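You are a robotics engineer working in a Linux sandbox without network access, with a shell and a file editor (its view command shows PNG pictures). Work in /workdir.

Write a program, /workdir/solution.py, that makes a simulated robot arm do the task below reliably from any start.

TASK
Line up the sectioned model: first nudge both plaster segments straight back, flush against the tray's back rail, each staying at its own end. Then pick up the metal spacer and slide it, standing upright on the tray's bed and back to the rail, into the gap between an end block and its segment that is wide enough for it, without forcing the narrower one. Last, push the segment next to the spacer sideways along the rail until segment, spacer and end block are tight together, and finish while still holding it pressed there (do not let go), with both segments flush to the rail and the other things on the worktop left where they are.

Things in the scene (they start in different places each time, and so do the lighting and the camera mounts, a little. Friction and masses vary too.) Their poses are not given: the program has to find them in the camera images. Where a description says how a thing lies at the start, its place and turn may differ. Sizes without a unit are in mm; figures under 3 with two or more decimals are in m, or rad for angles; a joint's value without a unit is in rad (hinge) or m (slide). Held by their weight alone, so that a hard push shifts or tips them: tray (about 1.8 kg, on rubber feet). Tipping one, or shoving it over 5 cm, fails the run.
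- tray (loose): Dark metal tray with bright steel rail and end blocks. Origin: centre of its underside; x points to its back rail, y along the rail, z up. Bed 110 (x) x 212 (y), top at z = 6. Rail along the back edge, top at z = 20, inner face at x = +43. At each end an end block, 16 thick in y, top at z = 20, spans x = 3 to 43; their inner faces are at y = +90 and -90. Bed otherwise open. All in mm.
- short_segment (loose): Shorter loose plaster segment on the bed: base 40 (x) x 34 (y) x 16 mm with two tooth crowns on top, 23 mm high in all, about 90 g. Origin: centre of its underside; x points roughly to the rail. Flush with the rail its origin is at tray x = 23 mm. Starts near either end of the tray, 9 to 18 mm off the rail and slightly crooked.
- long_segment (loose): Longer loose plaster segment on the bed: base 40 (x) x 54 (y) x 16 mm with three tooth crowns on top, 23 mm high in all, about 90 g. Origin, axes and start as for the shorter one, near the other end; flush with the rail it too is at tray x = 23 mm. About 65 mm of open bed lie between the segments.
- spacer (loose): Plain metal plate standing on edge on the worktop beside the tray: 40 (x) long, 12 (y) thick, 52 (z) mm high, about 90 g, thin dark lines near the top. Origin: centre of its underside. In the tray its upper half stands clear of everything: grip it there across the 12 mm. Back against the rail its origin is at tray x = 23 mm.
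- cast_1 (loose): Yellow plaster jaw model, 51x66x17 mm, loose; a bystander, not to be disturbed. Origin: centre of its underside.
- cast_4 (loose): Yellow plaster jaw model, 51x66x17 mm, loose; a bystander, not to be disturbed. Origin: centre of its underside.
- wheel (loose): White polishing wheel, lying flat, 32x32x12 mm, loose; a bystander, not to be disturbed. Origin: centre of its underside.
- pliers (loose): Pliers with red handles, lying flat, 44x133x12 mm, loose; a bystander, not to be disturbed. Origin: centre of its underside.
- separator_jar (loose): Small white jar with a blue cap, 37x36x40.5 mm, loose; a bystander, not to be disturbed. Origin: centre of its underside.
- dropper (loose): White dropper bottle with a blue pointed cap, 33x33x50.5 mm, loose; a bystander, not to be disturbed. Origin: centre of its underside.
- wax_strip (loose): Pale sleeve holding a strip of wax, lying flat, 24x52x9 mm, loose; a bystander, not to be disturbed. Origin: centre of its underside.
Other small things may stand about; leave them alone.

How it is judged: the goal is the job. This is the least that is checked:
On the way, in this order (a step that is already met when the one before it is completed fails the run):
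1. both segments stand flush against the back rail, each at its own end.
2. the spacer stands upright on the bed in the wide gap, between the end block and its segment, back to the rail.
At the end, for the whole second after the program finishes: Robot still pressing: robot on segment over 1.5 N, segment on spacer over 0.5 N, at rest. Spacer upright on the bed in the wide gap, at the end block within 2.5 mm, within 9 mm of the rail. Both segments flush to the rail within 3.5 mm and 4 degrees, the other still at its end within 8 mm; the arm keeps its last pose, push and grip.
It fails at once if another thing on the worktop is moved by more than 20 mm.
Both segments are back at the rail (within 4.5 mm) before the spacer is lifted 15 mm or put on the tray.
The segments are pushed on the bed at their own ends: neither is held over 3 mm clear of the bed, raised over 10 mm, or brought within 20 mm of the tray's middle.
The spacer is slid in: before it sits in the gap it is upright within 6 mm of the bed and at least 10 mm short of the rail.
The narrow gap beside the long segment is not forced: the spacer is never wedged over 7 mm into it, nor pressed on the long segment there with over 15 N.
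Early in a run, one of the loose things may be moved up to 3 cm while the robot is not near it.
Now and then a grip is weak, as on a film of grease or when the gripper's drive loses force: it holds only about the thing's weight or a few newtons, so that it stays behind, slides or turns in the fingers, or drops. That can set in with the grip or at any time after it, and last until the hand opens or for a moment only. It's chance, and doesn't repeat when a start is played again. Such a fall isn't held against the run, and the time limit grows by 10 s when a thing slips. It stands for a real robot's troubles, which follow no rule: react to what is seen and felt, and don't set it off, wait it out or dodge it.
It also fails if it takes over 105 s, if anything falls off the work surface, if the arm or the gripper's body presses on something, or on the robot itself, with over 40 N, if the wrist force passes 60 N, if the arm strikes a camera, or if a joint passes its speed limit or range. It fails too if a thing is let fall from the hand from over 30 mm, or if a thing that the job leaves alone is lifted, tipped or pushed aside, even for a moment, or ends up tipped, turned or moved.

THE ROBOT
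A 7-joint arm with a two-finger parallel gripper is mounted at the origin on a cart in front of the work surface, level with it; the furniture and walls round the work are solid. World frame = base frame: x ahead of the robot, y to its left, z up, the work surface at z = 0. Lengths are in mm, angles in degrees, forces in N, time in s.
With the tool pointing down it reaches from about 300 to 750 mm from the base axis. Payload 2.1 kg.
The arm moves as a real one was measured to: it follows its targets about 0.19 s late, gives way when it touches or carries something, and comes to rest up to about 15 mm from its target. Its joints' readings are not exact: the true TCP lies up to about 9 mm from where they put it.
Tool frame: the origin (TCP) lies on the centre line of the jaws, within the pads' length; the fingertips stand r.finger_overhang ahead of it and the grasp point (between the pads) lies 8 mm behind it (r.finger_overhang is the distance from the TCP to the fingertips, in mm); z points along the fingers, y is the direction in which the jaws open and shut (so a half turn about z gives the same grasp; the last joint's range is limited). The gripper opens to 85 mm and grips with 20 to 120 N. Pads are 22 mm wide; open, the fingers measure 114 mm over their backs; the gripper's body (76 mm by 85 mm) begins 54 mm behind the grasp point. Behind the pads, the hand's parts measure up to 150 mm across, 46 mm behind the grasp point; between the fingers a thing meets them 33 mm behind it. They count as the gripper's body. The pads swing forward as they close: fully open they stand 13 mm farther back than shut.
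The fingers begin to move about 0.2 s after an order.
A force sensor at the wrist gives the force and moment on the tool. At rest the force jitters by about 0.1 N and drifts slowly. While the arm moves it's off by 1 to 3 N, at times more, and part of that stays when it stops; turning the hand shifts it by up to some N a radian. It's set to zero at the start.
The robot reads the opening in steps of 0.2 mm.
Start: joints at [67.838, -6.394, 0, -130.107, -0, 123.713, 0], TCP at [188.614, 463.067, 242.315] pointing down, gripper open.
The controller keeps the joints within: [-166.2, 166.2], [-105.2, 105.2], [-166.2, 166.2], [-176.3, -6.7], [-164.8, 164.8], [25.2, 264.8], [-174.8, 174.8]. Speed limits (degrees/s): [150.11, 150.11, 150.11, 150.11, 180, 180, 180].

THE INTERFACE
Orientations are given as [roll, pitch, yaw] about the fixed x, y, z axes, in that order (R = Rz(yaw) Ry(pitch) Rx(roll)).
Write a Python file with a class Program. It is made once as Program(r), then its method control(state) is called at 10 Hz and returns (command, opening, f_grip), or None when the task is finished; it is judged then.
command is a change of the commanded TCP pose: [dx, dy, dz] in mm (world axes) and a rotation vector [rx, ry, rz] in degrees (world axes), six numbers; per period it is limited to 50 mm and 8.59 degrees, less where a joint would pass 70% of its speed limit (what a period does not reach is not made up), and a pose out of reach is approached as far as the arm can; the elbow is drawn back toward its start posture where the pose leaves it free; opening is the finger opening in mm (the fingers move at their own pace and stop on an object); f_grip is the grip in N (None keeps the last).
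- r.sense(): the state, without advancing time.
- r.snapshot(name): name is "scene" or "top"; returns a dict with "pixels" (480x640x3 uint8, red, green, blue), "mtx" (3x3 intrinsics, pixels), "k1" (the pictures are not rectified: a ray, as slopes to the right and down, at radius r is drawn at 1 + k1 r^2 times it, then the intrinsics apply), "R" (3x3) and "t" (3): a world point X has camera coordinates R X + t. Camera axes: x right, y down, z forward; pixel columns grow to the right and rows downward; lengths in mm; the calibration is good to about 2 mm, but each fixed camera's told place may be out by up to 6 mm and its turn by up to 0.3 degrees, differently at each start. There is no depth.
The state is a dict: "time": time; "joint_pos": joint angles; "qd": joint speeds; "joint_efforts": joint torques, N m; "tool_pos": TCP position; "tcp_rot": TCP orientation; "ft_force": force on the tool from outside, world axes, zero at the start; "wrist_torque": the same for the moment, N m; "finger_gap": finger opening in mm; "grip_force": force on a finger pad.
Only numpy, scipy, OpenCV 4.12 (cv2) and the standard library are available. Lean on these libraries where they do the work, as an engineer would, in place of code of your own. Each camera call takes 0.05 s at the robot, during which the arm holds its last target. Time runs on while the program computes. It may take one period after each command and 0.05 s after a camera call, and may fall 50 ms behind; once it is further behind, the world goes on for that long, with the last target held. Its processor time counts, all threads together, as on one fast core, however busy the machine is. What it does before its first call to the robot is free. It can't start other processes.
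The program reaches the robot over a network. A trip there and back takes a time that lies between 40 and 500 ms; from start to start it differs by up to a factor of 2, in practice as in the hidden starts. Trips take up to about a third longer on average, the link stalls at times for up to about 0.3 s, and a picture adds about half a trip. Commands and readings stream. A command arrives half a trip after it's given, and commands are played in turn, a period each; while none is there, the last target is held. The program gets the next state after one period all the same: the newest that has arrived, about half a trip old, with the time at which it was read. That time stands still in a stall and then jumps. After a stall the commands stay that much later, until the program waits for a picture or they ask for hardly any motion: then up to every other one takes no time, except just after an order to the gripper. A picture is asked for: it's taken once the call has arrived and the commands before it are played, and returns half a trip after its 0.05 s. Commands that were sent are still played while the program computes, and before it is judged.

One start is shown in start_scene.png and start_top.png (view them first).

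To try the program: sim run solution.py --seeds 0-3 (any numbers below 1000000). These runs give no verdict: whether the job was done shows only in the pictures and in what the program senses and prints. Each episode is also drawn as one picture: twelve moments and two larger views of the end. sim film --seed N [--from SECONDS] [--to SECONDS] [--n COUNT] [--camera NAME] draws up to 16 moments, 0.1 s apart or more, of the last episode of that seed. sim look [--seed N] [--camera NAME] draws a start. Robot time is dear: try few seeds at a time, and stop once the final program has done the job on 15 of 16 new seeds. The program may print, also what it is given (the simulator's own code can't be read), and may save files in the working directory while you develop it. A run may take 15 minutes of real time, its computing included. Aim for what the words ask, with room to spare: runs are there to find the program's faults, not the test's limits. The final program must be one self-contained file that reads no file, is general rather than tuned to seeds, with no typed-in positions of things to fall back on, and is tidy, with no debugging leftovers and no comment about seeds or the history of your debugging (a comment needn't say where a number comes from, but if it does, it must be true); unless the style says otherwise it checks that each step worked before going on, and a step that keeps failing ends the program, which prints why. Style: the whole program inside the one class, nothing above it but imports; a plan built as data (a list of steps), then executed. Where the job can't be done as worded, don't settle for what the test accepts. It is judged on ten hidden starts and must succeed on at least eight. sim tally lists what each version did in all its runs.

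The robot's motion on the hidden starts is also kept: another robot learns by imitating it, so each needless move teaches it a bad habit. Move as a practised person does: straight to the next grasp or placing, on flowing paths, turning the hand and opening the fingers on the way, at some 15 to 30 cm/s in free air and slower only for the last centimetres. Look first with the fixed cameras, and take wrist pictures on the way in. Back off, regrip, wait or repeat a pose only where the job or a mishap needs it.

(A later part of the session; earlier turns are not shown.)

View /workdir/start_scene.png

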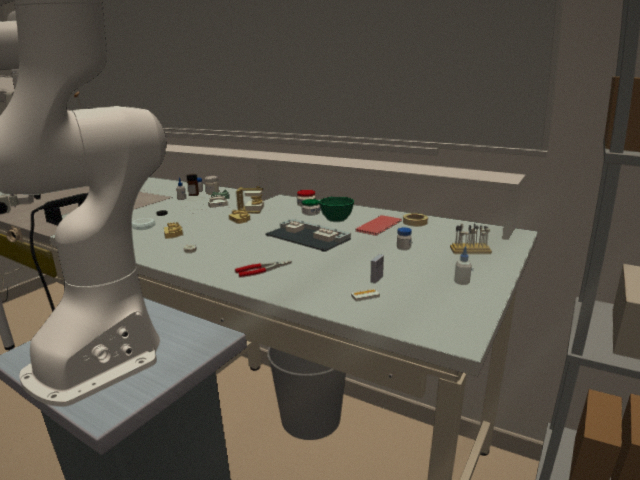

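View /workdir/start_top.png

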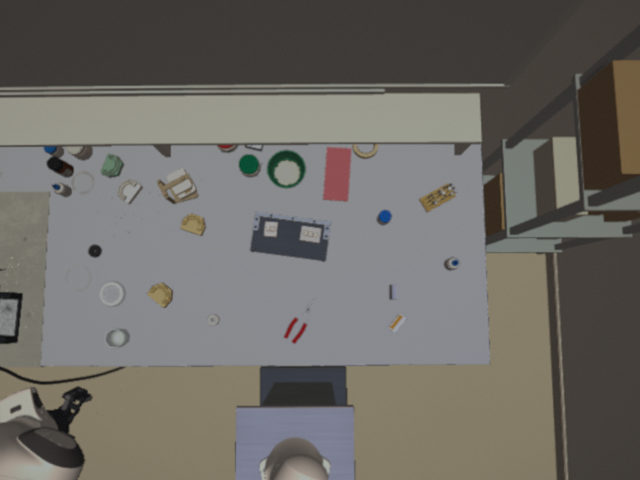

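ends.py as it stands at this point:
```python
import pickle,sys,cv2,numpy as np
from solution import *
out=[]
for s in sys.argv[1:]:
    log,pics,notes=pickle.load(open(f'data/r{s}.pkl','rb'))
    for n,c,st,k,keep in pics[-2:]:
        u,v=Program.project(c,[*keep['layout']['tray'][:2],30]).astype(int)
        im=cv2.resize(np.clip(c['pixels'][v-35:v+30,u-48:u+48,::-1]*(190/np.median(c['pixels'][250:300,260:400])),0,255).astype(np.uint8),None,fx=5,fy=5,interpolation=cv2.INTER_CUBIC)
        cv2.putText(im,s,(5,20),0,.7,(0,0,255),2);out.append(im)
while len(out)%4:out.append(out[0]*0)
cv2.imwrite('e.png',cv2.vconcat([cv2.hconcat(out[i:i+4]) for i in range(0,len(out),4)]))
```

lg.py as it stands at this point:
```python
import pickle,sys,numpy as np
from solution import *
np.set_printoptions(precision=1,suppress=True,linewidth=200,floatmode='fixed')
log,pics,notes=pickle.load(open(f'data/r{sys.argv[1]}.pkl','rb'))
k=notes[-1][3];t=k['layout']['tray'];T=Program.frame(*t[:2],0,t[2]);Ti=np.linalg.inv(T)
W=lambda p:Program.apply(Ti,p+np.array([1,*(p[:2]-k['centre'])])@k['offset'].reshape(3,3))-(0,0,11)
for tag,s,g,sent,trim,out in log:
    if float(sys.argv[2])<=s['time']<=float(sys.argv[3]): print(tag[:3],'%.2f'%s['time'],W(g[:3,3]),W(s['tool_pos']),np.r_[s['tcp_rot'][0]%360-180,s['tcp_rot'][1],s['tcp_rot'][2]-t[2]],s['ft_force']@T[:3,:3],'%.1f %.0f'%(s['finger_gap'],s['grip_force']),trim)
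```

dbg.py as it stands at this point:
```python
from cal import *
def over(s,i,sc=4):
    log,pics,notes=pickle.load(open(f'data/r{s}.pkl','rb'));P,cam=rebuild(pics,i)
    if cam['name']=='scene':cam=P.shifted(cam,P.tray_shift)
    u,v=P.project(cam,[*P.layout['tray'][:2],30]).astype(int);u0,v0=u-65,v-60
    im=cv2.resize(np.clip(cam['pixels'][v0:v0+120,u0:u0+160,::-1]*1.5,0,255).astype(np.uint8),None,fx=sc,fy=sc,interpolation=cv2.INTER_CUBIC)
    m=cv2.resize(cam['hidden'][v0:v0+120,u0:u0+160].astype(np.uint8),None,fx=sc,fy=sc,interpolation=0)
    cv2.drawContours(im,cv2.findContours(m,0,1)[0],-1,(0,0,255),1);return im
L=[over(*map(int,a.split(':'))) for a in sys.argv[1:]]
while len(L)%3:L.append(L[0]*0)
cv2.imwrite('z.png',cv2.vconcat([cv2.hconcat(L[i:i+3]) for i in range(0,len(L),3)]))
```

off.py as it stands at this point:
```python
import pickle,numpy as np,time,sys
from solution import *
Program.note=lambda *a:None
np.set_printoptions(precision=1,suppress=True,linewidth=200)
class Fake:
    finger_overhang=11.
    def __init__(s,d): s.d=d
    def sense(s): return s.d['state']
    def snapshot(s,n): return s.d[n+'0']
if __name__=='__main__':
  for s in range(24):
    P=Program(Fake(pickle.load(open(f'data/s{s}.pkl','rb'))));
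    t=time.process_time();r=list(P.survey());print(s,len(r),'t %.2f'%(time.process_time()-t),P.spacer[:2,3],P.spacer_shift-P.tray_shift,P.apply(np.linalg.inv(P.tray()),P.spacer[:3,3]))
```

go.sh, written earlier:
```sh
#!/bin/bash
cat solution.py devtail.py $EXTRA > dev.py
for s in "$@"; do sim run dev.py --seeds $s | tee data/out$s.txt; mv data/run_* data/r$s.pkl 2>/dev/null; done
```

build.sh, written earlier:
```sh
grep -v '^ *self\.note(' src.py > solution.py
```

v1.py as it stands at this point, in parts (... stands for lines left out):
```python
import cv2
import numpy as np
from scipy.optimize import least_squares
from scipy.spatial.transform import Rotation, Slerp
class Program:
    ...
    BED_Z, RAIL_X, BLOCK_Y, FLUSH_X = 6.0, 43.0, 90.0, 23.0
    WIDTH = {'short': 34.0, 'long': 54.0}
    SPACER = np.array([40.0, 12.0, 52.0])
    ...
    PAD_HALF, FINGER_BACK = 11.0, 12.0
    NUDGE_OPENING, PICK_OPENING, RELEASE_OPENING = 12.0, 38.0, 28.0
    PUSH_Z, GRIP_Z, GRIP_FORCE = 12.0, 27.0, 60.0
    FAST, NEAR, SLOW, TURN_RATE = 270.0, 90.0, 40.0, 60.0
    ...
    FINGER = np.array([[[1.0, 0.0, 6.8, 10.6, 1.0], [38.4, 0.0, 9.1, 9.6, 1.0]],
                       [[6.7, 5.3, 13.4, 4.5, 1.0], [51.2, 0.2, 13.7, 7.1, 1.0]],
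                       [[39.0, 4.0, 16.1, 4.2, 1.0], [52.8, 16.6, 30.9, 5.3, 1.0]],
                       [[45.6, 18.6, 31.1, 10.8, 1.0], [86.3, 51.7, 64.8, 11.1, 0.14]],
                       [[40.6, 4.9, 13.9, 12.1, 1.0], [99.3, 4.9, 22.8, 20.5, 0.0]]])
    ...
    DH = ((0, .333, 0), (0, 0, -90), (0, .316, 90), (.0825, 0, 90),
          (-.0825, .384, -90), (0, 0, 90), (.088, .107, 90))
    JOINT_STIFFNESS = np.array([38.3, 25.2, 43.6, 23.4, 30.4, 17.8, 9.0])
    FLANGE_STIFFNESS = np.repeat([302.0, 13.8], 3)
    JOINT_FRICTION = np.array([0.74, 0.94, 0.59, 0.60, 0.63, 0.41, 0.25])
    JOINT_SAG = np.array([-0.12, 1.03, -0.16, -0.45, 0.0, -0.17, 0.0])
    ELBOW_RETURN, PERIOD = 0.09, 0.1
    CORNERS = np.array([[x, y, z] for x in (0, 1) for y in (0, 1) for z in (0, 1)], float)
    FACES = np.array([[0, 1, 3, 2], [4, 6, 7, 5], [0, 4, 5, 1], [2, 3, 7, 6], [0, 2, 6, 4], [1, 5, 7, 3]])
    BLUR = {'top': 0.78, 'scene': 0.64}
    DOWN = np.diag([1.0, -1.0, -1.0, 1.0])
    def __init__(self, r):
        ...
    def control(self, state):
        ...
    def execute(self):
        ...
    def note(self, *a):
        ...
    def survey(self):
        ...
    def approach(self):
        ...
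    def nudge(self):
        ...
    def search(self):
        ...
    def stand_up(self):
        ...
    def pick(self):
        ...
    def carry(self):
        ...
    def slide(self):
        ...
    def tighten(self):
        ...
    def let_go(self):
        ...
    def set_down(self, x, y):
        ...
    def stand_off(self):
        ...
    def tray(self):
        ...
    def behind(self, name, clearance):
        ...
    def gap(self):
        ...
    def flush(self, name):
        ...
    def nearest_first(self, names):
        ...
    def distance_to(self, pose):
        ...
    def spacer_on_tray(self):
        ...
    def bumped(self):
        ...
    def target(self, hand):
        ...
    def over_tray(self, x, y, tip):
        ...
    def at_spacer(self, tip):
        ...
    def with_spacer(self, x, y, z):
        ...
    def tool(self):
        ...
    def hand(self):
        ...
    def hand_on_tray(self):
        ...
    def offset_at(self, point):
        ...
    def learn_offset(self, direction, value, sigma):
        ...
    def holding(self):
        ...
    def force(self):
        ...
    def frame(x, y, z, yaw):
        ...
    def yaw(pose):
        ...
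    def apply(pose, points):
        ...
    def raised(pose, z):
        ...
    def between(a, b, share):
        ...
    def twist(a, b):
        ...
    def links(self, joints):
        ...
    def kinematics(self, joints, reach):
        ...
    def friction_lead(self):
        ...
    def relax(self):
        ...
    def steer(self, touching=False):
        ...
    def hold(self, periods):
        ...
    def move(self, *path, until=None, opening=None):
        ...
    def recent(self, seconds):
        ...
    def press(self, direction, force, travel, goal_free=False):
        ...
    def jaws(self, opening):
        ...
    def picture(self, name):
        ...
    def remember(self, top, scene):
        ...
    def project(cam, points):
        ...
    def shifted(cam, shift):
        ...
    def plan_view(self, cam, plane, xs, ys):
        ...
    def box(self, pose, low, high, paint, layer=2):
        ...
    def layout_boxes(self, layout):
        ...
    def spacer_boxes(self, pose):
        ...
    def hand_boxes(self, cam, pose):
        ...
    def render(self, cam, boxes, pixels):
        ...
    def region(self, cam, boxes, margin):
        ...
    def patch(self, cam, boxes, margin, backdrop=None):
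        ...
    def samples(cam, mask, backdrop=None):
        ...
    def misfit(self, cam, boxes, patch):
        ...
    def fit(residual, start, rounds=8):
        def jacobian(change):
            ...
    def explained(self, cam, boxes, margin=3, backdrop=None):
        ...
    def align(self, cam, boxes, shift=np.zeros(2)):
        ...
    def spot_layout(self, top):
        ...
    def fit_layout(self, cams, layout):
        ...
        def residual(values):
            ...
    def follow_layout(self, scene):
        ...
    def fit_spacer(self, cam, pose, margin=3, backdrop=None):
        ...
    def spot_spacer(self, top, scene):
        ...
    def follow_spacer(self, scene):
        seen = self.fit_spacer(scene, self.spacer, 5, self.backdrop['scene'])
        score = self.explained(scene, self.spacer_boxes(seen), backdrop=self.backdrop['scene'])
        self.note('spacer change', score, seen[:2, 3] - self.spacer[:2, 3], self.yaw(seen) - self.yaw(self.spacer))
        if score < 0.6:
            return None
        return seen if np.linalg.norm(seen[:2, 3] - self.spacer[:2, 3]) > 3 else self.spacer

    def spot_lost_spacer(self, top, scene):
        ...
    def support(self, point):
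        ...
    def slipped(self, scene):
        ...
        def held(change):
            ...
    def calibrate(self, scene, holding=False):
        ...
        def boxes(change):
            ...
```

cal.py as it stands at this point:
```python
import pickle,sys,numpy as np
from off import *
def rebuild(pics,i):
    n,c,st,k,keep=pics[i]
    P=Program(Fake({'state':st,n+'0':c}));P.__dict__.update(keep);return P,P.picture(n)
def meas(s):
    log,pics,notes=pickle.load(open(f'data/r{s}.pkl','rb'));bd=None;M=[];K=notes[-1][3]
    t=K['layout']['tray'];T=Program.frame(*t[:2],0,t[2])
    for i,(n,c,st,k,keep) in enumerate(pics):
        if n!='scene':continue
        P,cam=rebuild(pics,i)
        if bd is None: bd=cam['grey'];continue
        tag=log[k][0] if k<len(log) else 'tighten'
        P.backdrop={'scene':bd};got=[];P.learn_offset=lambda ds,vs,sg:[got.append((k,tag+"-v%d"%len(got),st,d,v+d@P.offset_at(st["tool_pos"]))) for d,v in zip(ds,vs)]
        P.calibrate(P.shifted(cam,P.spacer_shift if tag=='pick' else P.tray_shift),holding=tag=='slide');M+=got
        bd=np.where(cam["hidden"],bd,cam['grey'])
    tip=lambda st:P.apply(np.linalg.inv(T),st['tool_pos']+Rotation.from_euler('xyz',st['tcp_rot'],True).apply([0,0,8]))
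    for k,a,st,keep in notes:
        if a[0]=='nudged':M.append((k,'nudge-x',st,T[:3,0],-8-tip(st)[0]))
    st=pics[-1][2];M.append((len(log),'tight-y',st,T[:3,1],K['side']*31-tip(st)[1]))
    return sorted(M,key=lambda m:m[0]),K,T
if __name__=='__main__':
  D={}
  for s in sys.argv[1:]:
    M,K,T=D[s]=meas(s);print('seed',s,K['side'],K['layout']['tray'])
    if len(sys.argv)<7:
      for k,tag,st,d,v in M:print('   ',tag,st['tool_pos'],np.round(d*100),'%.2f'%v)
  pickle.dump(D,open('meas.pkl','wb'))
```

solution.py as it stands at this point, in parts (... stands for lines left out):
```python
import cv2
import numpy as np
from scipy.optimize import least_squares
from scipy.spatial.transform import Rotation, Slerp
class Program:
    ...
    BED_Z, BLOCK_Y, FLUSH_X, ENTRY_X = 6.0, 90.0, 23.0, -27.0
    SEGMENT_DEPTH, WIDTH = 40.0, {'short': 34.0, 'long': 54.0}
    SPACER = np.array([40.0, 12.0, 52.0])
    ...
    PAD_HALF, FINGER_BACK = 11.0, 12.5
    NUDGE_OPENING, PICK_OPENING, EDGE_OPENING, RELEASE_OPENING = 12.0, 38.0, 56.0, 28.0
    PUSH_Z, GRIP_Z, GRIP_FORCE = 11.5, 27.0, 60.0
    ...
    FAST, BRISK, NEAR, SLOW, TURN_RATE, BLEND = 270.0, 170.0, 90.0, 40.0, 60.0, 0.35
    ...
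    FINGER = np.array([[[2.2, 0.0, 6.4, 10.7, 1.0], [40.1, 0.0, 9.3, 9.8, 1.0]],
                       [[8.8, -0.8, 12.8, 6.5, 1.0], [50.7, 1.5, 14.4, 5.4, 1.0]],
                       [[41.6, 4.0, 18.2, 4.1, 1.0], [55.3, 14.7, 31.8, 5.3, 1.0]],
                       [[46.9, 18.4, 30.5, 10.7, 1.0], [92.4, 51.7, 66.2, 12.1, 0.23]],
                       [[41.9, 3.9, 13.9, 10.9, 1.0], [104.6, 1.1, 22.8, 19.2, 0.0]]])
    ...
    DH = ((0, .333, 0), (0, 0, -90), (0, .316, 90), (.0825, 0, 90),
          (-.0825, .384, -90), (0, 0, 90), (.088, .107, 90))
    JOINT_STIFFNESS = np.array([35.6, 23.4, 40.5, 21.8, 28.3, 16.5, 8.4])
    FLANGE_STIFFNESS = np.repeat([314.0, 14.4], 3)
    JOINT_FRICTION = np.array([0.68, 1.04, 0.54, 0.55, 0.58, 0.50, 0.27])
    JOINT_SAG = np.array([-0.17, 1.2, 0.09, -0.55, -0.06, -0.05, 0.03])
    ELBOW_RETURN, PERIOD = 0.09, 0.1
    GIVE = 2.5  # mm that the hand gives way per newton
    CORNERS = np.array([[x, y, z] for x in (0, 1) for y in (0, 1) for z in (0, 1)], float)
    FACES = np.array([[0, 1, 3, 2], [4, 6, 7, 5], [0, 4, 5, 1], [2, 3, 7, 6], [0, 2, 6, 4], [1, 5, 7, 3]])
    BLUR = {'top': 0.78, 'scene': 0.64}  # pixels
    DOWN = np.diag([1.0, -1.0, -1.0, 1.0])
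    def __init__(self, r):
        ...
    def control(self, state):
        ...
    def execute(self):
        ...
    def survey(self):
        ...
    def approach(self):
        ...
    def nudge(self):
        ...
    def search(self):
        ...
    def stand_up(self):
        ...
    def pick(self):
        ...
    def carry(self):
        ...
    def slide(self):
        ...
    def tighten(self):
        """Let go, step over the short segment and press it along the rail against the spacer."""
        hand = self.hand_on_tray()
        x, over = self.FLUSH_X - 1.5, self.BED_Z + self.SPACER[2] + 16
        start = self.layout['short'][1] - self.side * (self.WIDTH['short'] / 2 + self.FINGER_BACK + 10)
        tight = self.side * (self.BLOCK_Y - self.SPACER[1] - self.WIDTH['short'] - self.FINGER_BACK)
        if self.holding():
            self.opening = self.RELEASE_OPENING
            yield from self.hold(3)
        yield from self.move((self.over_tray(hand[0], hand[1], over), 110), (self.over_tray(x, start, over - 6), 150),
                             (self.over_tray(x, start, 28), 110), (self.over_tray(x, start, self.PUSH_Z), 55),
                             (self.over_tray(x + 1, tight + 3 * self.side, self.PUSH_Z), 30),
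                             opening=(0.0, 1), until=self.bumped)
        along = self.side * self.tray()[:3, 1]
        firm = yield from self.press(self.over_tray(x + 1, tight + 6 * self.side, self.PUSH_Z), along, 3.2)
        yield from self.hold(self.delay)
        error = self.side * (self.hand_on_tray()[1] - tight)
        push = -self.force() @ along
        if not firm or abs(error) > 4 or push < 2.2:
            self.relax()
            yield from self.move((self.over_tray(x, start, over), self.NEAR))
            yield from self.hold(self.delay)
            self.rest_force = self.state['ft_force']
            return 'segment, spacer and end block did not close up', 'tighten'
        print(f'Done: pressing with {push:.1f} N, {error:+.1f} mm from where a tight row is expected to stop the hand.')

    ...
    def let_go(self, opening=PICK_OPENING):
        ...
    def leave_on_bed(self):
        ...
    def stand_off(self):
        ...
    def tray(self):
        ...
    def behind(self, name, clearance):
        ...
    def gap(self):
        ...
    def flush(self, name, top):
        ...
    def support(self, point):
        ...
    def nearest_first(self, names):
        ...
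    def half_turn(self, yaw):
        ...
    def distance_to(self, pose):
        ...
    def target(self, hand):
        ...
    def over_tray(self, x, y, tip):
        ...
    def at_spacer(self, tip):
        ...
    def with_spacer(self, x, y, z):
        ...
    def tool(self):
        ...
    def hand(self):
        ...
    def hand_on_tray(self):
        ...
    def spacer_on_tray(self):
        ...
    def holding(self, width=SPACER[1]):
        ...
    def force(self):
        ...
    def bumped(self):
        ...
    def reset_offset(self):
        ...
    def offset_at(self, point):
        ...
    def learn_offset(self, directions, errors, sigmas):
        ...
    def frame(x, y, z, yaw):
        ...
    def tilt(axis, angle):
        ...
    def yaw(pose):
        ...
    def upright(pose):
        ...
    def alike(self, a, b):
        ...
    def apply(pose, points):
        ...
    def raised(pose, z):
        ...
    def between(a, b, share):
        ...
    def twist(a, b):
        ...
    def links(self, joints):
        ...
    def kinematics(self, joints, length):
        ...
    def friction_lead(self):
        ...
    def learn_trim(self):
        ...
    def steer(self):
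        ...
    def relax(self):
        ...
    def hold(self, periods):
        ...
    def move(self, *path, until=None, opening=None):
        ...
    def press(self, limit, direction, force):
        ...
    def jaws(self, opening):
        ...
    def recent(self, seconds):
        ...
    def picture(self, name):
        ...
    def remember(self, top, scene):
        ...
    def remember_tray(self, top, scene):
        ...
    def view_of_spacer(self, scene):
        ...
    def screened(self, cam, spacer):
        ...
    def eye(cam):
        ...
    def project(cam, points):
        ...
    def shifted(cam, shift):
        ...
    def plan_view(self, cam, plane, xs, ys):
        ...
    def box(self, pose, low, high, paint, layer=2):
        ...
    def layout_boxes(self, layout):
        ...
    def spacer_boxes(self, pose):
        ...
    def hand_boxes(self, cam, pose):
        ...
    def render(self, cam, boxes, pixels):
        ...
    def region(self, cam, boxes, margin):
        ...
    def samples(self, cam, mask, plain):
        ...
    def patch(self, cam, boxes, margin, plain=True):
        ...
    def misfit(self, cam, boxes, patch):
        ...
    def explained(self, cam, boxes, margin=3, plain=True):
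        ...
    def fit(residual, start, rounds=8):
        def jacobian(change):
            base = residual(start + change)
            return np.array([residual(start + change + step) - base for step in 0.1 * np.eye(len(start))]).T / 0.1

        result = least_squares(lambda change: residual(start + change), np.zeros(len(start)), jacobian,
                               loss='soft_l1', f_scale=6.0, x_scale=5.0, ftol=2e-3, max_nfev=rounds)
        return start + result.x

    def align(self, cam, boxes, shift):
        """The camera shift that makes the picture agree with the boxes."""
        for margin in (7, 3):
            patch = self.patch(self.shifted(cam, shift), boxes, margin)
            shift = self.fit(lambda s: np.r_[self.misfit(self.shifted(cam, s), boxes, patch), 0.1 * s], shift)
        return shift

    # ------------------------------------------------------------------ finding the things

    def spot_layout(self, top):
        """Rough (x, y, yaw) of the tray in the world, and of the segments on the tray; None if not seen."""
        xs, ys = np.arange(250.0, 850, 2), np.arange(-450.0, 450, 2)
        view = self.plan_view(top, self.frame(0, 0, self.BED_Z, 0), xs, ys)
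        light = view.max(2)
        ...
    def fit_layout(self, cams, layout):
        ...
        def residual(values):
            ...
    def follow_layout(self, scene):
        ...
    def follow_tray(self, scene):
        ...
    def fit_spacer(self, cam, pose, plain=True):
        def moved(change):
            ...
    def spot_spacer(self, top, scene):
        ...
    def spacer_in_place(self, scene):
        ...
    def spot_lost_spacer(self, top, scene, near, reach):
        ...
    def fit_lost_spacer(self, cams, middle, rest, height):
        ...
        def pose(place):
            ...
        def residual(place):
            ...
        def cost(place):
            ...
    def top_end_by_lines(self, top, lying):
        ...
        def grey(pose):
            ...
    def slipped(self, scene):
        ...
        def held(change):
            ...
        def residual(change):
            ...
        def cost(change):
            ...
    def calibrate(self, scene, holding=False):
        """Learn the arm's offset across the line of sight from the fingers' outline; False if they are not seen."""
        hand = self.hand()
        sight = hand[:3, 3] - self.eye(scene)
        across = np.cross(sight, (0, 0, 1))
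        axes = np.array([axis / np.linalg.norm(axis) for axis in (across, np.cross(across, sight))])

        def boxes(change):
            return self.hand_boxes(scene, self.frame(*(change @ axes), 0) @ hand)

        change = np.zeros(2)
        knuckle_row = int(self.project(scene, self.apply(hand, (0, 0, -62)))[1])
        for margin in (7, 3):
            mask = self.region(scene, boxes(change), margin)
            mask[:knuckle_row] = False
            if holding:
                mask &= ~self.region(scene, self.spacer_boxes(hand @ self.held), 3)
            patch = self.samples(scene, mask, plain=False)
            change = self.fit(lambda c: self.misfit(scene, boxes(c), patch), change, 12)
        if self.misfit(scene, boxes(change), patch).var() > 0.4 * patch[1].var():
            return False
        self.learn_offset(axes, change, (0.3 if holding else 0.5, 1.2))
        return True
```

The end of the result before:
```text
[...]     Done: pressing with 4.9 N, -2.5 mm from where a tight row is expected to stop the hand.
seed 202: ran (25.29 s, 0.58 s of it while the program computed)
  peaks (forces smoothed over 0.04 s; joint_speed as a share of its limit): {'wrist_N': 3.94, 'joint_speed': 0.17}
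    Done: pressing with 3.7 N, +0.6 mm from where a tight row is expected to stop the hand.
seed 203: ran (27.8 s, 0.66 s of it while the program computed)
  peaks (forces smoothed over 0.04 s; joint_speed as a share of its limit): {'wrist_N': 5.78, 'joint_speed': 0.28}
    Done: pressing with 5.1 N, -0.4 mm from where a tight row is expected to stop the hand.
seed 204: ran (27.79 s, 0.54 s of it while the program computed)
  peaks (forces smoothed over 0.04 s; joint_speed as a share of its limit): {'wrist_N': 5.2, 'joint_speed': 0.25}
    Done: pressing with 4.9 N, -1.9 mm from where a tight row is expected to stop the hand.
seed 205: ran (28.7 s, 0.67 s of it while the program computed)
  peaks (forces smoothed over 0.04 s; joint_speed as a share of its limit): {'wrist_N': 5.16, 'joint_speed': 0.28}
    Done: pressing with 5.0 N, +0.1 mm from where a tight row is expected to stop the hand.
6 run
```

```bash
cd /workdir; export OMP_NUM_THREADS=1 OPENBLAS_NUM_THREADS=1; ./go.sh 201 204 | grep -v -e STEP -e 'spacer change'; sed -i 's/\*31-/*31.5-/' cal.py; sed -i "s/P.__dict__.update(keep);/P.__dict__.update(keep if keep.get('centre') is not None else {});/" cal.py; python3 cal.py 201 204; python3 ends.py 201 204; python3 lg.py 201 18 23.5 | awk 'NR%3==0' | cut -c1-130
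```

View /workdir/e.png

```text
seed 201: ran (37.1 s, 0.79 s of it while the program computed)
  peaks (forces smoothed over 0.04 s; joint_speed as a share of its limit): {'wrist_N': 5.56, 'joint_speed': 0.17}
  printed:
    0.3 picture top [-0. -0.  0.] [0. 0. 0.]
    0.7 picture scene [0. 0. 0.] [0. 0. 0.]
    0.7 layout {'tray': '[626.3  24.7   2.5]', 'long': '[ 13.  -54.3   0.6]', 'short': '[11.  55.4 -0.3]'} [ 504.7 -255.1    0. ] -32.24 [5.7 1.8] [ 7.4 -1.7]
    4.5 picture scene [-0.3  0.2  1.2] [0. 0. 0.]
    4.5 hand seen [-6.7  3.8] 8.08 51.63
    4.5 offset [-0.6  7.8  2.3]
    4.5 tray explained 0.92
    5.0 picture top [ 0.1 -0.2  0.3] [0. 0. 0.]
    8.2 nudged short True -3.59 [-4.4 56.9 12.9] [-2.4 -0.3  0.9]
    11.1 nudged long True 0.08 [ -8.1 -54.   13.6] [-2.5 -0.3  1.4]
    13.6 picture top [0.1 0.2 0.3] [ 0.4  0.6 -0.3]
    14.0 picture scene [ 0. -0.  0.] [ 0.4  0.6 -0.3]
    14.0 hand seen [-4.9 -1.9] 14.40 51.57
    14.0 offset [-3.8  8.9  2. ]
    14.0 lost candidate [ 494.9 -274.2  -28.9] 0.00 52.00 2492774.33 0.98
    14.0 lost candidate [ 545.4 -254.1  -69.1] 0.00 12.00 1821524.07 0.73
    14.0 layout {'tray': '[626.   24.6   2.4]', 'long': '[ 22.8 -54.3  -0.6]', 'short': '[23.  54.5 -0.2]'} ['80.74', '18.51']
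    16.6 gripped 10.97 62.11 [1.4 0.7 0.1]
    20.2 picture scene [-0.   0.7 -1.5] [ 0.6  0.7 -0.5]
    20.2 hand seen [-1.1  2. ] 7.56 50.67
    20.2 offset [-3.8  6.8  3.6]
    20.2 in hand [-3.  -2.6 -1.1] 344.39 471.53
    25.6 slid True [26.  79.4  7.6] 80.74 [-2.2 -0.6  2.9]
    29.1 tight True -4.40 [22.2 27.1 10.8] [-0.5 -4.8  0.6]
    31.2 picture scene [2.6 0.2 2.2] [ 0.7  0.8 -0.8]
    31.2 final force [-0.3 -0.1  0.3]
    Step 'tighten': segment, spacer and end block did not close up; going on from 'tighten'.
    33.7 tight True -4.44 [23.  27.1 11.6] [-0.6 -4.6 -0.1]
    35.7 picture scene [1.9 0.3 2.1] [ 0.8  1.  -0.6]
    35.7 final force [0.2 0.2 0. ]
    Giving up at step 'tighten': segment, spacer and end block did not close up.
seed 201 drawn, picture: /workdir/pics/film_57_201.png
1 run
seed 204: ran (28.32 s, 0.56 s of it while the program computed)
  peaks (forces smoothed over 0.04 s; joint_speed as a share of its limit): {'wrist_N': 5.21, 'joint_speed': 0.25}
  printed:
    0.3 picture top [-0. -0.  0.] [0. 0. 0.]
    0.8 picture scene [ 0. -0. -0.] [0. 0. 0.]
    0.8 layout {'tray': '[590.3  97.3  -7.9]', 'long': '[ 13.8 -53.9  -3. ]', 'short': '[ 5.2 55.4 -1.5]'} [ 471.4 -249.4    0. ] 10.45 [-0.8  3.5] [-1.2  3.8]
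    4.3 picture scene [-0.8 -0.1  1.4] [0. 0. 0.]
    4.3 hand seen [ 3.3 -0.6] 6.88 40.57
    4.3 offset [ 1.3 -3.2 -0.2]
    4.3 tray explained 0.98
    4.8 picture top [ 0.2 -0.2  0.3] [0. 0. 0.]
    7.6 nudged short True -0.75 [-7.2 55.6 13.2] [-2.4 -0.3  0.9]
    10.2 nudged long True 1.61 [ -9.6 -53.9  13.4] [-2.2 -0.1  1.1]
    12.9 picture top [ 0.1 -0.1  0.3] [ 0.3  0.2 -0.4]
    13.4 picture scene [ 0.2 -0.1  0.2] [ 0.3  0.2 -0.4]
    13.4 hand seen [-2.3  1. ] 10.65 43.58
    13.4 offset [ 3.1 -1.8  0.6]
    13.4 layout {'tray': '[590.3  97.4  -8. ]', 'long': '[ 23.2 -52.2  -0.4]', 'short': '[23.1 56.5 -0.1]'} ['81.75', '16.50']
    15.5 gripped 10.76 61.28 [1.8 0.2 0.4]
    19.4 picture scene [ 0.2  0.2 -2. ] [ 0.2 -0.  -0.4]
    19.4 hand seen [-0.3  1.5] 9.59 38.32
    19.4 offset [ 0.9 -2.9  0.6]
    19.4 in hand [-3.1 -1.1  0.3] 375.82 426.51
    22.7 slid True [25.  81.9  6. ] 81.75 [-1.8  0.1  2.1]
    26.4 tight True -1.77 [21.5 29.7 11.1] [-0.4 -5.1  1.5]
    Done: pressing with 5.1 N, -1.8 mm from where a tight row is expected to stop the hand.
    26.9 picture scene [-2.2 -8.6 -0.4] [ 0.6  1.4 -0.9]
    26.9 final force [-0.5 -5.1  1.5]
seed 204 drawn, picture: /workdir/pics/film_58_204.png
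1 run
seed 201 1.0 [626.   24.6   2.4]
    nudge-v0 [590.5  78.8  60.2] [ 58. -81.   0.] -6.69
    nudge-v1 [590.5  78.8  60.2] [23. 17. 96.] 3.80
    nudge-x [619.7  73.9  21.6] [100.   4.   0.] -3.72
    nudge-x [623.3 -34.6  21.2] [100.   4.   0.] -2.77
    pick-v0 [ 506.7 -259.7   80. ] [ 38. -93.   0.] -10.09
    pick-v1 [ 506.7 -259.7   80. ] [30. 12. 94.] 1.30
    slide-v0 [600.2  99.   48.7] [ 59. -81.   0.] -8.08
    slide-v1 [600.2  99.   48.7] [23. 17. 96.] 4.90
    tighten-v0 [653.1  33.5  83.9] [ 54. -84.   0.] -8.41
    tighten-v1 [653.1  33.5  83.9] [22. 14. 96.] 5.20
    tighten-v0 [652.5  33.6  83.7] [ 54. -84.   0.] -8.35
    tighten-v1 [652.5  33.6  83.7] [22. 14. 96.] 5.41
    tight-y [652.5  33.6  83.7] [ -4. 100.   0.] 23.70
seed 204 1.0 [590.3  97.4  -8. ]
    nudge-v0 [558.7 157.4  60.4] [ 63. -77.   0.] 3.32
    nudge-v1 [558.7 157.4  60.4] [24. 20. 95.] -0.59
    nudge-x [589.5 156.7  24.4] [ 99. -14.   0.] 1.01
    nudge-x [573.3  49.2  24.4] [ 99. -14.   0.] 2.16
    pick-v0 [ 483.4 -267.    83.5] [ 37. -93.   0.] 2.63
    pick-v1 [ 483.4 -267.    83.5] [35. 14. 93.] 1.64
    slide-v0 [576.  185.3  51.4] [ 64. -77.   0.] 2.70
    slide-v1 [576.  185.3  51.4] [24. 20. 95.] 1.04
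    tighten-v0 [614.6 126.6  21.5] [ 59. -80.   0.] 1.92
    tighten-v1 [614.6 126.6  21.5] [27. 20. 94.] 0.36
    tight-y [614.6 126.6  21.5] [14. 99.  0.] -0.73
car 18.27 [-30.5 -41.3  62.5] [ -68.7 -169.5   63.6] [  0.1  -0.2 -11.1] [ 0.8  0.1 -0.6] 11.0 62 [ 0.6  0.7 -0.5]
car 18.55 [-30.2  24.1  61.1] [ -39.9 -117.3   63.9] [ 0.1 -0.3 -2.8] [ 1.0 -0.1 -0.9] 11.0 62 [ 0.6  0.7 -0.5]
car 18.86 [-28.5  67.6  53.5] [-29.2 -52.9  62.1] [ 0.2 -0.2 -0.1] [-0.8 -0.5 -1.8] 11.0 62 [ 0.6  0.7 -0.5]
car 19.17 [-26.3  80.7  43.6] [-28.5  14.8  61.1] [ 0.2 -0.0  0.1] [-0.3 -0.3 -2.2] 11.0 62 [ 0.6  0.7 -0.5]
car 19.47 [-26.1  81.7  42.8] [-30.1  65.9  56.1] [ 0.0 -0.0  0.2] [0.4 1.0 0.0] 11.0 62 [ 0.6  0.7 -0.5]
sli 20.42 [-25.8  82.0  39.5] [-26.1  82.6  41.2] [ 0.1  0.0 -0.0] [ 0.3  0.2 -0.8] 11.0 62 [ 0.6  0.7 -0.5]
sli 20.72 [-23.5  80.9  33.8] [-26.2  82.5  41.2] [ 0.1  0.0 -0.0] [ 0.4  0.0 -0.7] 11.0 62 [ 0.6  0.7 -0.5]
sli 21.00 [-18.2  80.8  32.0] [-25.9  82.0  38.0] [ 0.0 -0.0 -0.1] [ 0.0 -0.1 -1.2] 11.0 62 [ 0.6  0.6 -0.5]
sli 21.29 [-11.3  80.8  32.0] [-23.0  81.3  34.5] [-0.1 -0.1 -0.0] [ 0.3  0.1 -0.2] 11.0 62 [ 0.6  0.6 -0.5]
sli 21.60 [-2.1 80.8 32.0] [-17.2  81.0  34.5] [-0.1 -0.2 -0.0] [-0.4  0.2  1.1] 11.0 62 [ 0.6  0.5 -1.0]
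sli 21.91 [-2.9 80.8 32.0] [-12.7  80.9  34.5] [-0.1  0.2 -0.0] [-2.7  0.1  1.8] 11.0 62 [ 0.6  0.5 -1.2]
sli 22.22 [-2.4 80.8 32.0] [-6.3 79.6 34.6] [-0.2  0.4 -0.1] [ 0.6 -0.1  0.2] 11.0 62 [ 0.6  0.5 -1.2]
sli 22.52 [ 1.1 80.8 32.0] [-4.6 80.3 34.5] [-0.1 -0.1 -0.0] [-0.2 -0.3  1.0] 11.0 62 [ 0.6  0.5 -1.2]
sli 22.82 [ 4.6 80.8 32.0] [-1.5 80.2 34.5] [-0.1 -0.2 -0.0] [-0.5 -0.4  1.6] 11.0 62 [ 0.6  0.5 -1.2]
sli 23.12 [ 7.9 80.8 32.0] [ 1.8 80.1 34.6] [-0.1 -0.2 -0.1] [ 0.0 -0.2  1.8] 11.0 62 [ 0.6  0.5 -1.2]
sli 23.40 [11.2 80.8 32.0] [ 5.1 80.0 34.6] [-0.1 -0.2 -0.0] [-0.4 -0.1  1.6] 11.0 62 [ 0.6  0.5 -1.2]
```

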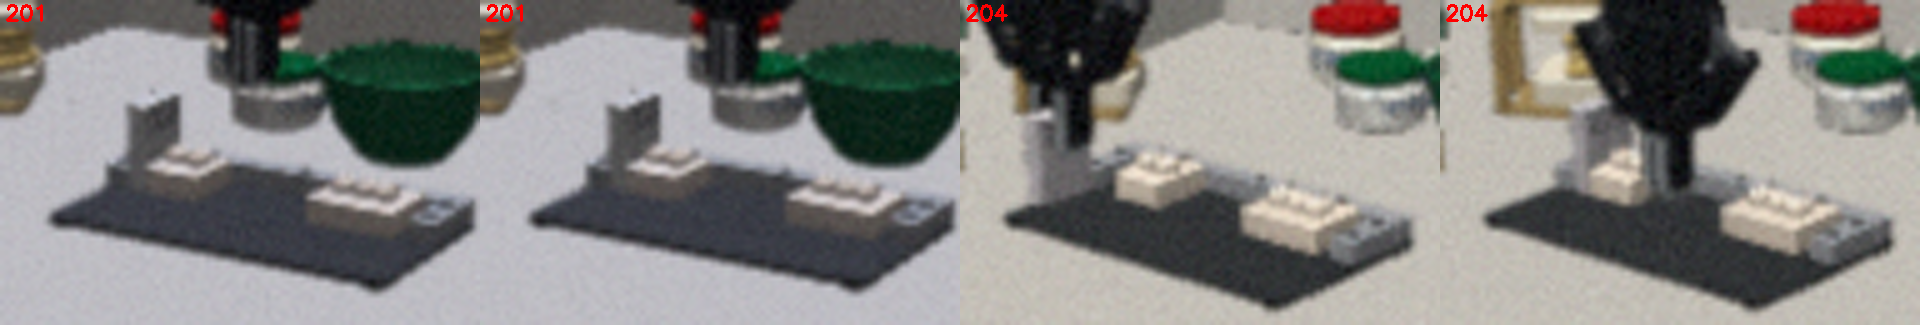

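```bash
cd /workdir; export OMP_NUM_THREADS=1 OPENBLAS_NUM_THREADS=1; cat > al.py <<'E'
from cal import *
import glob
np.set_printoptions(precision=2)
def starts():
    for s in range(24):
        d=pickle.load(open(f'data/s{s}.pkl','rb'));yield s,d
    for s in (100,101,102,103,201,204):
        pics=pickle.load(open(f'data/r{s}.pkl','rb'))[1];yield s,{'state':pics[0][2],'top0':pics[0][1],'scene0':pics[1][1]}
for s,d in starts():
    P=Program(Fake(d));list(P.survey());top,sc=P.picture('top'),P.picture('scene');b=P.layout_boxes(P.layout)
    s2=P.tray_shift
    for _ in range(3):s2=P.align(sc,b,s2)
    L=P.layout
    for _ in range(3):L=P.fit_layout([top],L)
    print(s,P.tray_shift,s2-P.tray_shift,'%.3f %.3f'%(P.explained(P.shifted(sc,P.tray_shift),b),P.explained(top,b)),L['tray']-P.layout['tray'],L['short']-P.layout['short'],P.align(sc,P.spacer_boxes(P.spacer),P.spacer_shift)-P.spacer_shift)
E
python3 al.py; python3 dbg.py 201:0 201:1 201:2
```

View /workdir/z.png

```text
0 [ 1.6  -0.27] [-0. -0.] 0.976 0.986 [-0.05  0.01  0.  ] [ 0.06 -0.    0.01] [-0.  0.]
1 [ 9.64 -0.48] [-0. -0.] 0.978 0.984 [-0.01 -0.    0.  ] [ 0.01 -0.   -0.  ] [-0.01  0.01]
2 [-6.93  2.15] [ 0. -0.] 0.978 0.986 [-0.06  0.01  0.  ] [ 0.07 -0.   -0.02] [-0. -0.]
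3 [-7.13  0.24] [-0. -0.] 0.978 0.983 [-0.06 -0.    0.  ] [ 0.07  0.   -0.04] [0.   0.01]
4 [2.59 1.67] [-0.  0.] 0.954 0.984 [0. 0. 0.] [0. 0. 0.] [-0.  0.]
5 [-3.46  1.74] [-0. -0.] 0.977 0.984 [-0.05  0.01  0.  ] [ 0.05 -0.   -0.01] [-0.03  0.08]
6 [-5.59 -7.54] [-0.01  0.01] 0.979 0.984 [-0.05  0.    0.  ] [ 0.05 -0.   -0.01] [-0.  0.]
7 [1.43 0.8 ] [ 0. -0.] 0.972 0.987 [-0.01  0.    0.  ] [ 0.01 -0.    0.01] [0. 0.]
8 [ 3.28 -0.92] [-0.01 -0.  ] 0.978 0.985 [ 0.09  0.01 -0.  ] [-0.08  0.   -0.  ] [ 0. -0.]
9 [-5.99 -0.15] [0. 0.] 0.980 0.985 [-0.05 -0.01  0.  ] [ 0.05 -0.    0.02] [-0.  0.]
10 [ 2.15 -4.55] [-0. -0.] 0.976 0.984 [-0.03  0.01  0.  ] [ 0.03 -0.    0.02] [ 0.   -0.01]
11 [0.4  2.23] [-0. -0.] 0.974 0.984 [-0.02  0.01  0.  ] [ 0.02 -0.   -0.01] [0. 0.]
12 [2.93 4.39] [-0. -0.] 0.975 0.987 [ 0. -0. -0.] [-0.  0. -0.] [-0. -0.]
13 [-2.03  1.4 ] [-0. -0.] 0.976 0.986 [-0.01  0.    0.  ] [ 0.01 -0.   -0.01] [-0. -0.]
14 [ 0.67 -2.45] [ 0. -0.] 0.975 0.987 [-0.04 -0.01 -0.  ] [0.04 0.   0.01] [-0.  0.]
15 [4.07 3.97] [0. 0.] 0.977 0.986 [-0.02  0.01 -0.  ] [ 0.02 -0.   -0.  ] [0. 0.]
16 [-1.79 -0.3 ] [-0.01 -0.  ] 0.976 0.984 [-0.01  0.   -0.  ] [0.01 0.   0.01] [-0. -0.]
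17 [ 1.65 -2.74] [ 0. -0.] 0.977 0.983 [-0.02  0.    0.  ] [ 0.03 -0.    0.01] [-0. -0.]
18 [7.82 1.62] [-0. -0.] 0.977 0.986 [0.   0.01 0.  ] [-0.   -0.01  0.  ] [-0. -0.]
19 [-2.88  7.56] [-0. -0.] 0.978 0.987 [-0.02  0.01  0.  ] [ 0.02 -0.    0.  ] [0. 0.]
20 [-0.78 -4.06] [-0. -0.] 0.971 0.980 [-0.09 -0.   -0.  ] [ 0.09 -0.    0.03] [-0. -0.]
21 [ 2.35 -4.18] [-0. -0.] 0.977 0.986 [-0.02  0.01  0.  ] [ 0.02 -0.   -0.03] [0. 0.]
22 [-6.56  5.46] [0. 0.] 0.976 0.982 [-0.01 -0.    0.  ] [0.01 0.   0.02] [-0.  0.]
23 [-4.14 -1.45] [0. 0.] 0.980 0.986 [-0.01  0.    0.  ] [ 0.01 -0.   -0.01] [-0. -0.]
100 [-2.   -5.12] [ 0. -0.] 0.970 0.985 [-0.01  0.    0.  ] [ 0.01 -0.    0.01] [ 0.01 -0.03]
101 [-7.61  2.15] [-0. -0.] 0.977 0.983 [-0.07 -0.   -0.  ] [ 0.07  0.   -0.  ] [0. 0.]
102 [-0.69  3.73] [-0. -0.] 0.977 0.982 [-0.01  0.   -0.  ] [ 0.01  0.   -0.  ] [0.   0.01]
103 [9.33 7.19] [-0.  0.] 0.981 0.983 [-0.02 -0.   -0.  ] [ 0.02 -0.    0.  ] [-0.01  0.  ]
201 [5.74 1.81] [ 0.21 -0.12] 0.911 0.983 [-0.04 -0.    0.  ] [0.04 0.   0.  ] [-0.  0.]
204 [-0.8   3.49] [-0.  0.] 0.977 0.988 [-0.07  0.01  0.  ] [ 0.07 -0.   -0.  ] [ 0. -0.]
Traceback (most recent call last):
  File "/workdir/dbg.py", line 9, in <module>
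    L=[over(*map(int,a.split(':'))) for a in sys.argv[1:]]
       ~~~~^^^^^^^^^^^^^^^^^^^^^^^^
  File "/workdir/dbg.py", line 5, in over
    u,v=P.project(cam,[*P.layout['tray'][:2],30]).astype(int);u0,v0=u-65,v-60
                        ~~~~~~~~^^^^^^^^
TypeError: 'NoneType' object is not subscriptable
```

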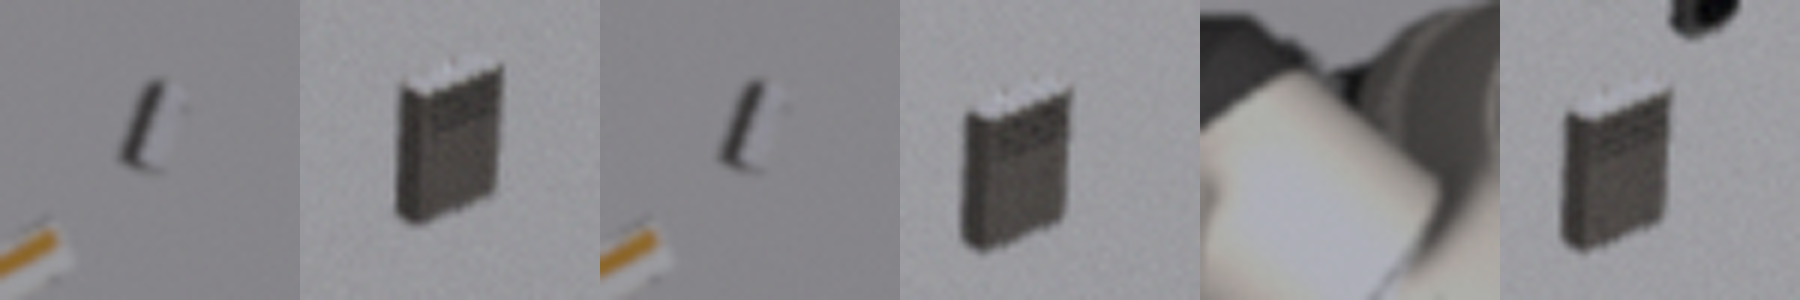

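```bash
cd /workdir; export OMP_NUM_THREADS=1 OPENBLAS_NUM_THREADS=1; cat > al2.py <<'E'
from cal import *
pics=pickle.load(open('data/r201.pkl','rb'))[1]
P=Program(Fake({'state':pics[0][2],'top0':pics[0][1],'scene0':pics[1][1]}));list(P.survey());sc=P.picture('scene');b=P.layout_boxes(P.layout)
print(np.array([[P.explained(P.shifted(sc,(x,y)),b)*100 for x in np.arange(2,13)] for y in np.arange(-5,6)]))
c=P.shifted(sc,P.tray_shift);pa=P.patch(c,b,3);r=P.misfit(c,b,pa);u,v=pa[0][:2].astype(int);o=[]
for val in(sc['grey'],pa[1]-r,128+2*r):
    im=np.zeros((480,640),np.uint8)
    if val.ndim==2: im=np.clip(val*1.4,0,255).astype(np.uint8)
    else: im[v,u]=np.clip(val*(1.4 if len(o)<2 else 1),0,255)
    o.append(cv2.resize(im[v.min()-6:v.min()+44,u.min():u.min()+100],None,fx=6,fy=6,interpolation=0))
cv2.imwrite('z.png',cv2.hconcat(o))
E
python3 al2.py
```

View /workdir/z.png

```text
[[70.4 72.  73.4 74.4 75.7 76.4 76.9 76.9 76.4 75.6 74.2]
 [76.4 78.7 80.5 82.3 84.  84.9 85.6 85.4 84.7 83.6 81.6]
 [81.1 84.  86.7 89.  91.2 92.6 93.5 93.5 92.8 91.5 89.4]
 [83.6 86.7 89.7 92.2 94.4 96.  97.  97.  96.5 95.3 93.3]
 [85.1 87.8 90.4 92.5 94.4 95.6 96.4 96.5 96.  95.  93.2]
 [86.7 88.7 90.6 91.9 93.  93.9 94.2 94.2 93.6 92.6 91.1]
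 [88.2 89.4 90.6 91.2 91.7 92.  91.9 91.5 90.6 89.3 87.8]
 [88.4 89.5 90.3 90.7 91.  91.  90.6 89.9 88.6 87.  85.3]
 [86.7 87.9 88.9 89.5 89.9 90.  89.5 88.7 87.3 85.6 83.8]
 [83.1 84.6 85.8 86.6 87.1 87.3 86.9 86.3 85.1 83.6 82.1]
 [77.9 79.4 80.7 81.4 82.  82.2 81.9 81.5 80.6 79.5 78.6]]
```

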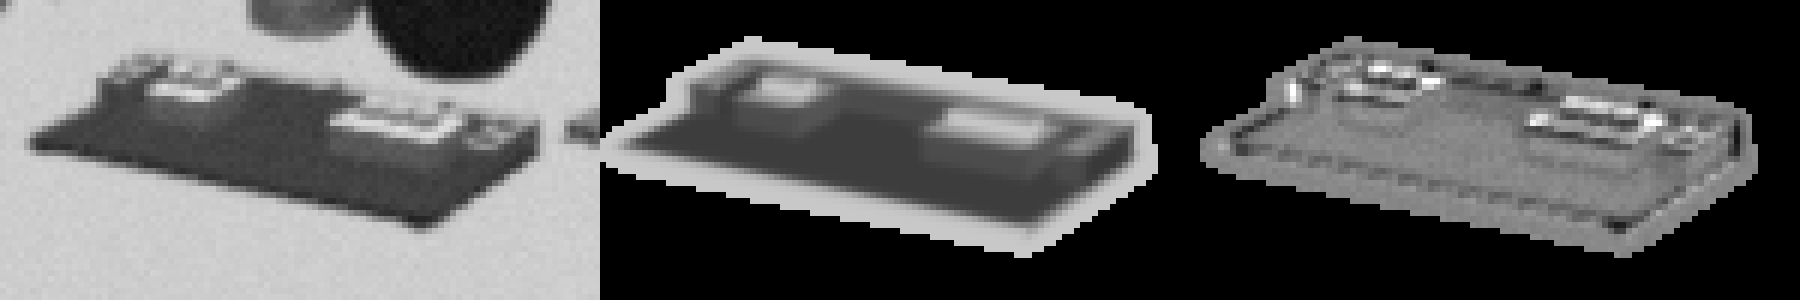

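```bash
cd /workdir; export OMP_NUM_THREADS=1 OPENBLAS_NUM_THREADS=1; python3 cal.py 1 2 3 5 8 10 20 101 102 103 204 >/dev/null; cp meas.pkl meas_a.pkl
python3 - <<'E'
s=open('src.py').read()
def r(a,b):
    global s
    assert a in s,a
    s=s.replace(a,b)
def rep(a,b,new):
    global s
    i=s.index(a);j=s.index(b,i);s=s[:i]+new+s[j:]
rep("    def align(","    # ------------------------------------------------------------------ finding",'''    def fit_around(self, residual, guess):
        """The best fit from a guess and from its neighbours: thin faces leave false minima about a pixel apart."""
        fits = [self.fit(residual, guess + step) for step in ((0, 0), (0, -4), (0, 4), (-3, 0), (3, 0))]
        return min(fits, key=lambda values: np.abs(residual(values)).sum())

    def align(self, cam, boxes, shift):
        """The camera shift that makes the picture agree with the boxes."""
        for margin, solve in ((7, self.fit), (3, self.fit_around)):
            patch = self.patch(self.shifted(cam, shift), boxes, margin)
            shift = solve(lambda s: np.r_[self.misfit(self.shifted(cam, s), boxes, patch), 0.1 * s], shift)
        return shift

''')
r("""        for margin in (7, 3):
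            mask = self.region(scene, boxes(change), margin)""","""        for margin, solve in ((7, self.fit), (3, self.fit_around)):
            mask = self.region(scene, boxes(change), margin)""")
r("change = self.fit(lambda c: self.misfit(scene, boxes(c), patch), change, 12)","change = solve(lambda c: self.misfit(scene, boxes(c), patch), change)")
r("""        if self.holding():
            self.opening = self.RELEASE_OPENING
            yield from self.hold(3)
        yield from self.move((self.over_tray(hand[0], hand[1], over), 110), (self.over_tray(x, start, over - 6), 150),
                             (self.over_tray(x, start, 28), 110), (self.over_tray(x, start, self.PUSH_Z), 55),
                             (self.over_tray(x + 1, tight + 3 * self.side, self.PUSH_Z), 30),
                             opening=(0.0, 1), until=self.bumped)
""","""        if self.opening == 0 and abs(hand[1]) < self.BLOCK_Y / 2:  # a second try: only back off
            path = [(self.over_tray(x, start, hand[2]), self.SLOW)]
        else:
            self.opening = self.RELEASE_OPENING
            yield from self.hold(3)
            path = [(self.over_tray(hand[0], hand[1], over), 110), (self.over_tray(x, start, over - 6), 150),
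                    (self.over_tray(x, start, 28), 110)]
        yield from self.move(*path, (self.over_tray(x, start, self.PUSH_Z), 55),
                             (self.over_tray(x + 1, tight + 3 * self.side, self.PUSH_Z), 30),
                             opening=(0.0, 1), until=self.bumped)
""".replace("self.opening == 0 and ",""))
r("""        if not firm or abs(error) > 4 or push < 2.2:
            self.relax()
            yield from self.move((self.over_tray(x, start, over), self.NEAR))
            yield from self.hold(self.delay)
            self.rest_force = self.state['ft_force']
""","""        if not firm or abs(error) > 4.5 or push < 2.2:
""")
open('src.py','w').write(s)
E
sh build.sh; python3 al.py | awk '{print}' | cut -c1-60 | awk '$0!~/0\.9[78][0-9] 0\.9/ || /^(4|201) /'; python3 off.py | awk '{printf "%s:%s,%s ",$1,$2,$4}'; echo;  python3 cal.py 1 2 3 5 8 10 20 101 102 103 204 >/dev/null; python3 - <<'E'
import pickle
A,B=(pickle.load(open(f,'rb')) for f in('meas_a.pkl','meas.pkl'))
for s in A:
    for a,b in zip(A[s][0],B[s][0]):
        if abs(a[4]-b[4])>.25:print(s,a[1],round(a[4],2),round(b[4],2))
E
```

```text
4 [2.59 1.67] [-0.  0.] 0.954 0.984 [0. 0. 0.] [0. 0. 0.] [-
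201 [ 8.83 -1.73] [-0. -0.] 0.972 0.983 [-0.04 -0.    0.  ] 
0:0,0.37 1:0,0.35 2:0,0.29 3:0,0.33 4:0,0.38 5:0,0.34 6:0,0.40 7:0,0.41 8:0,0.30 9:0,0.33 10:0,0.34 11:0,0.42 12:0,0.31 13:0,0.31 14:0,0.34 15:0,0.32 16:0,0.33 17:0,0.38 18:0,0.34 19:0,0.29 20:0,0.34 21:0,0.30 22:0,0.30 23:0,0.30
```

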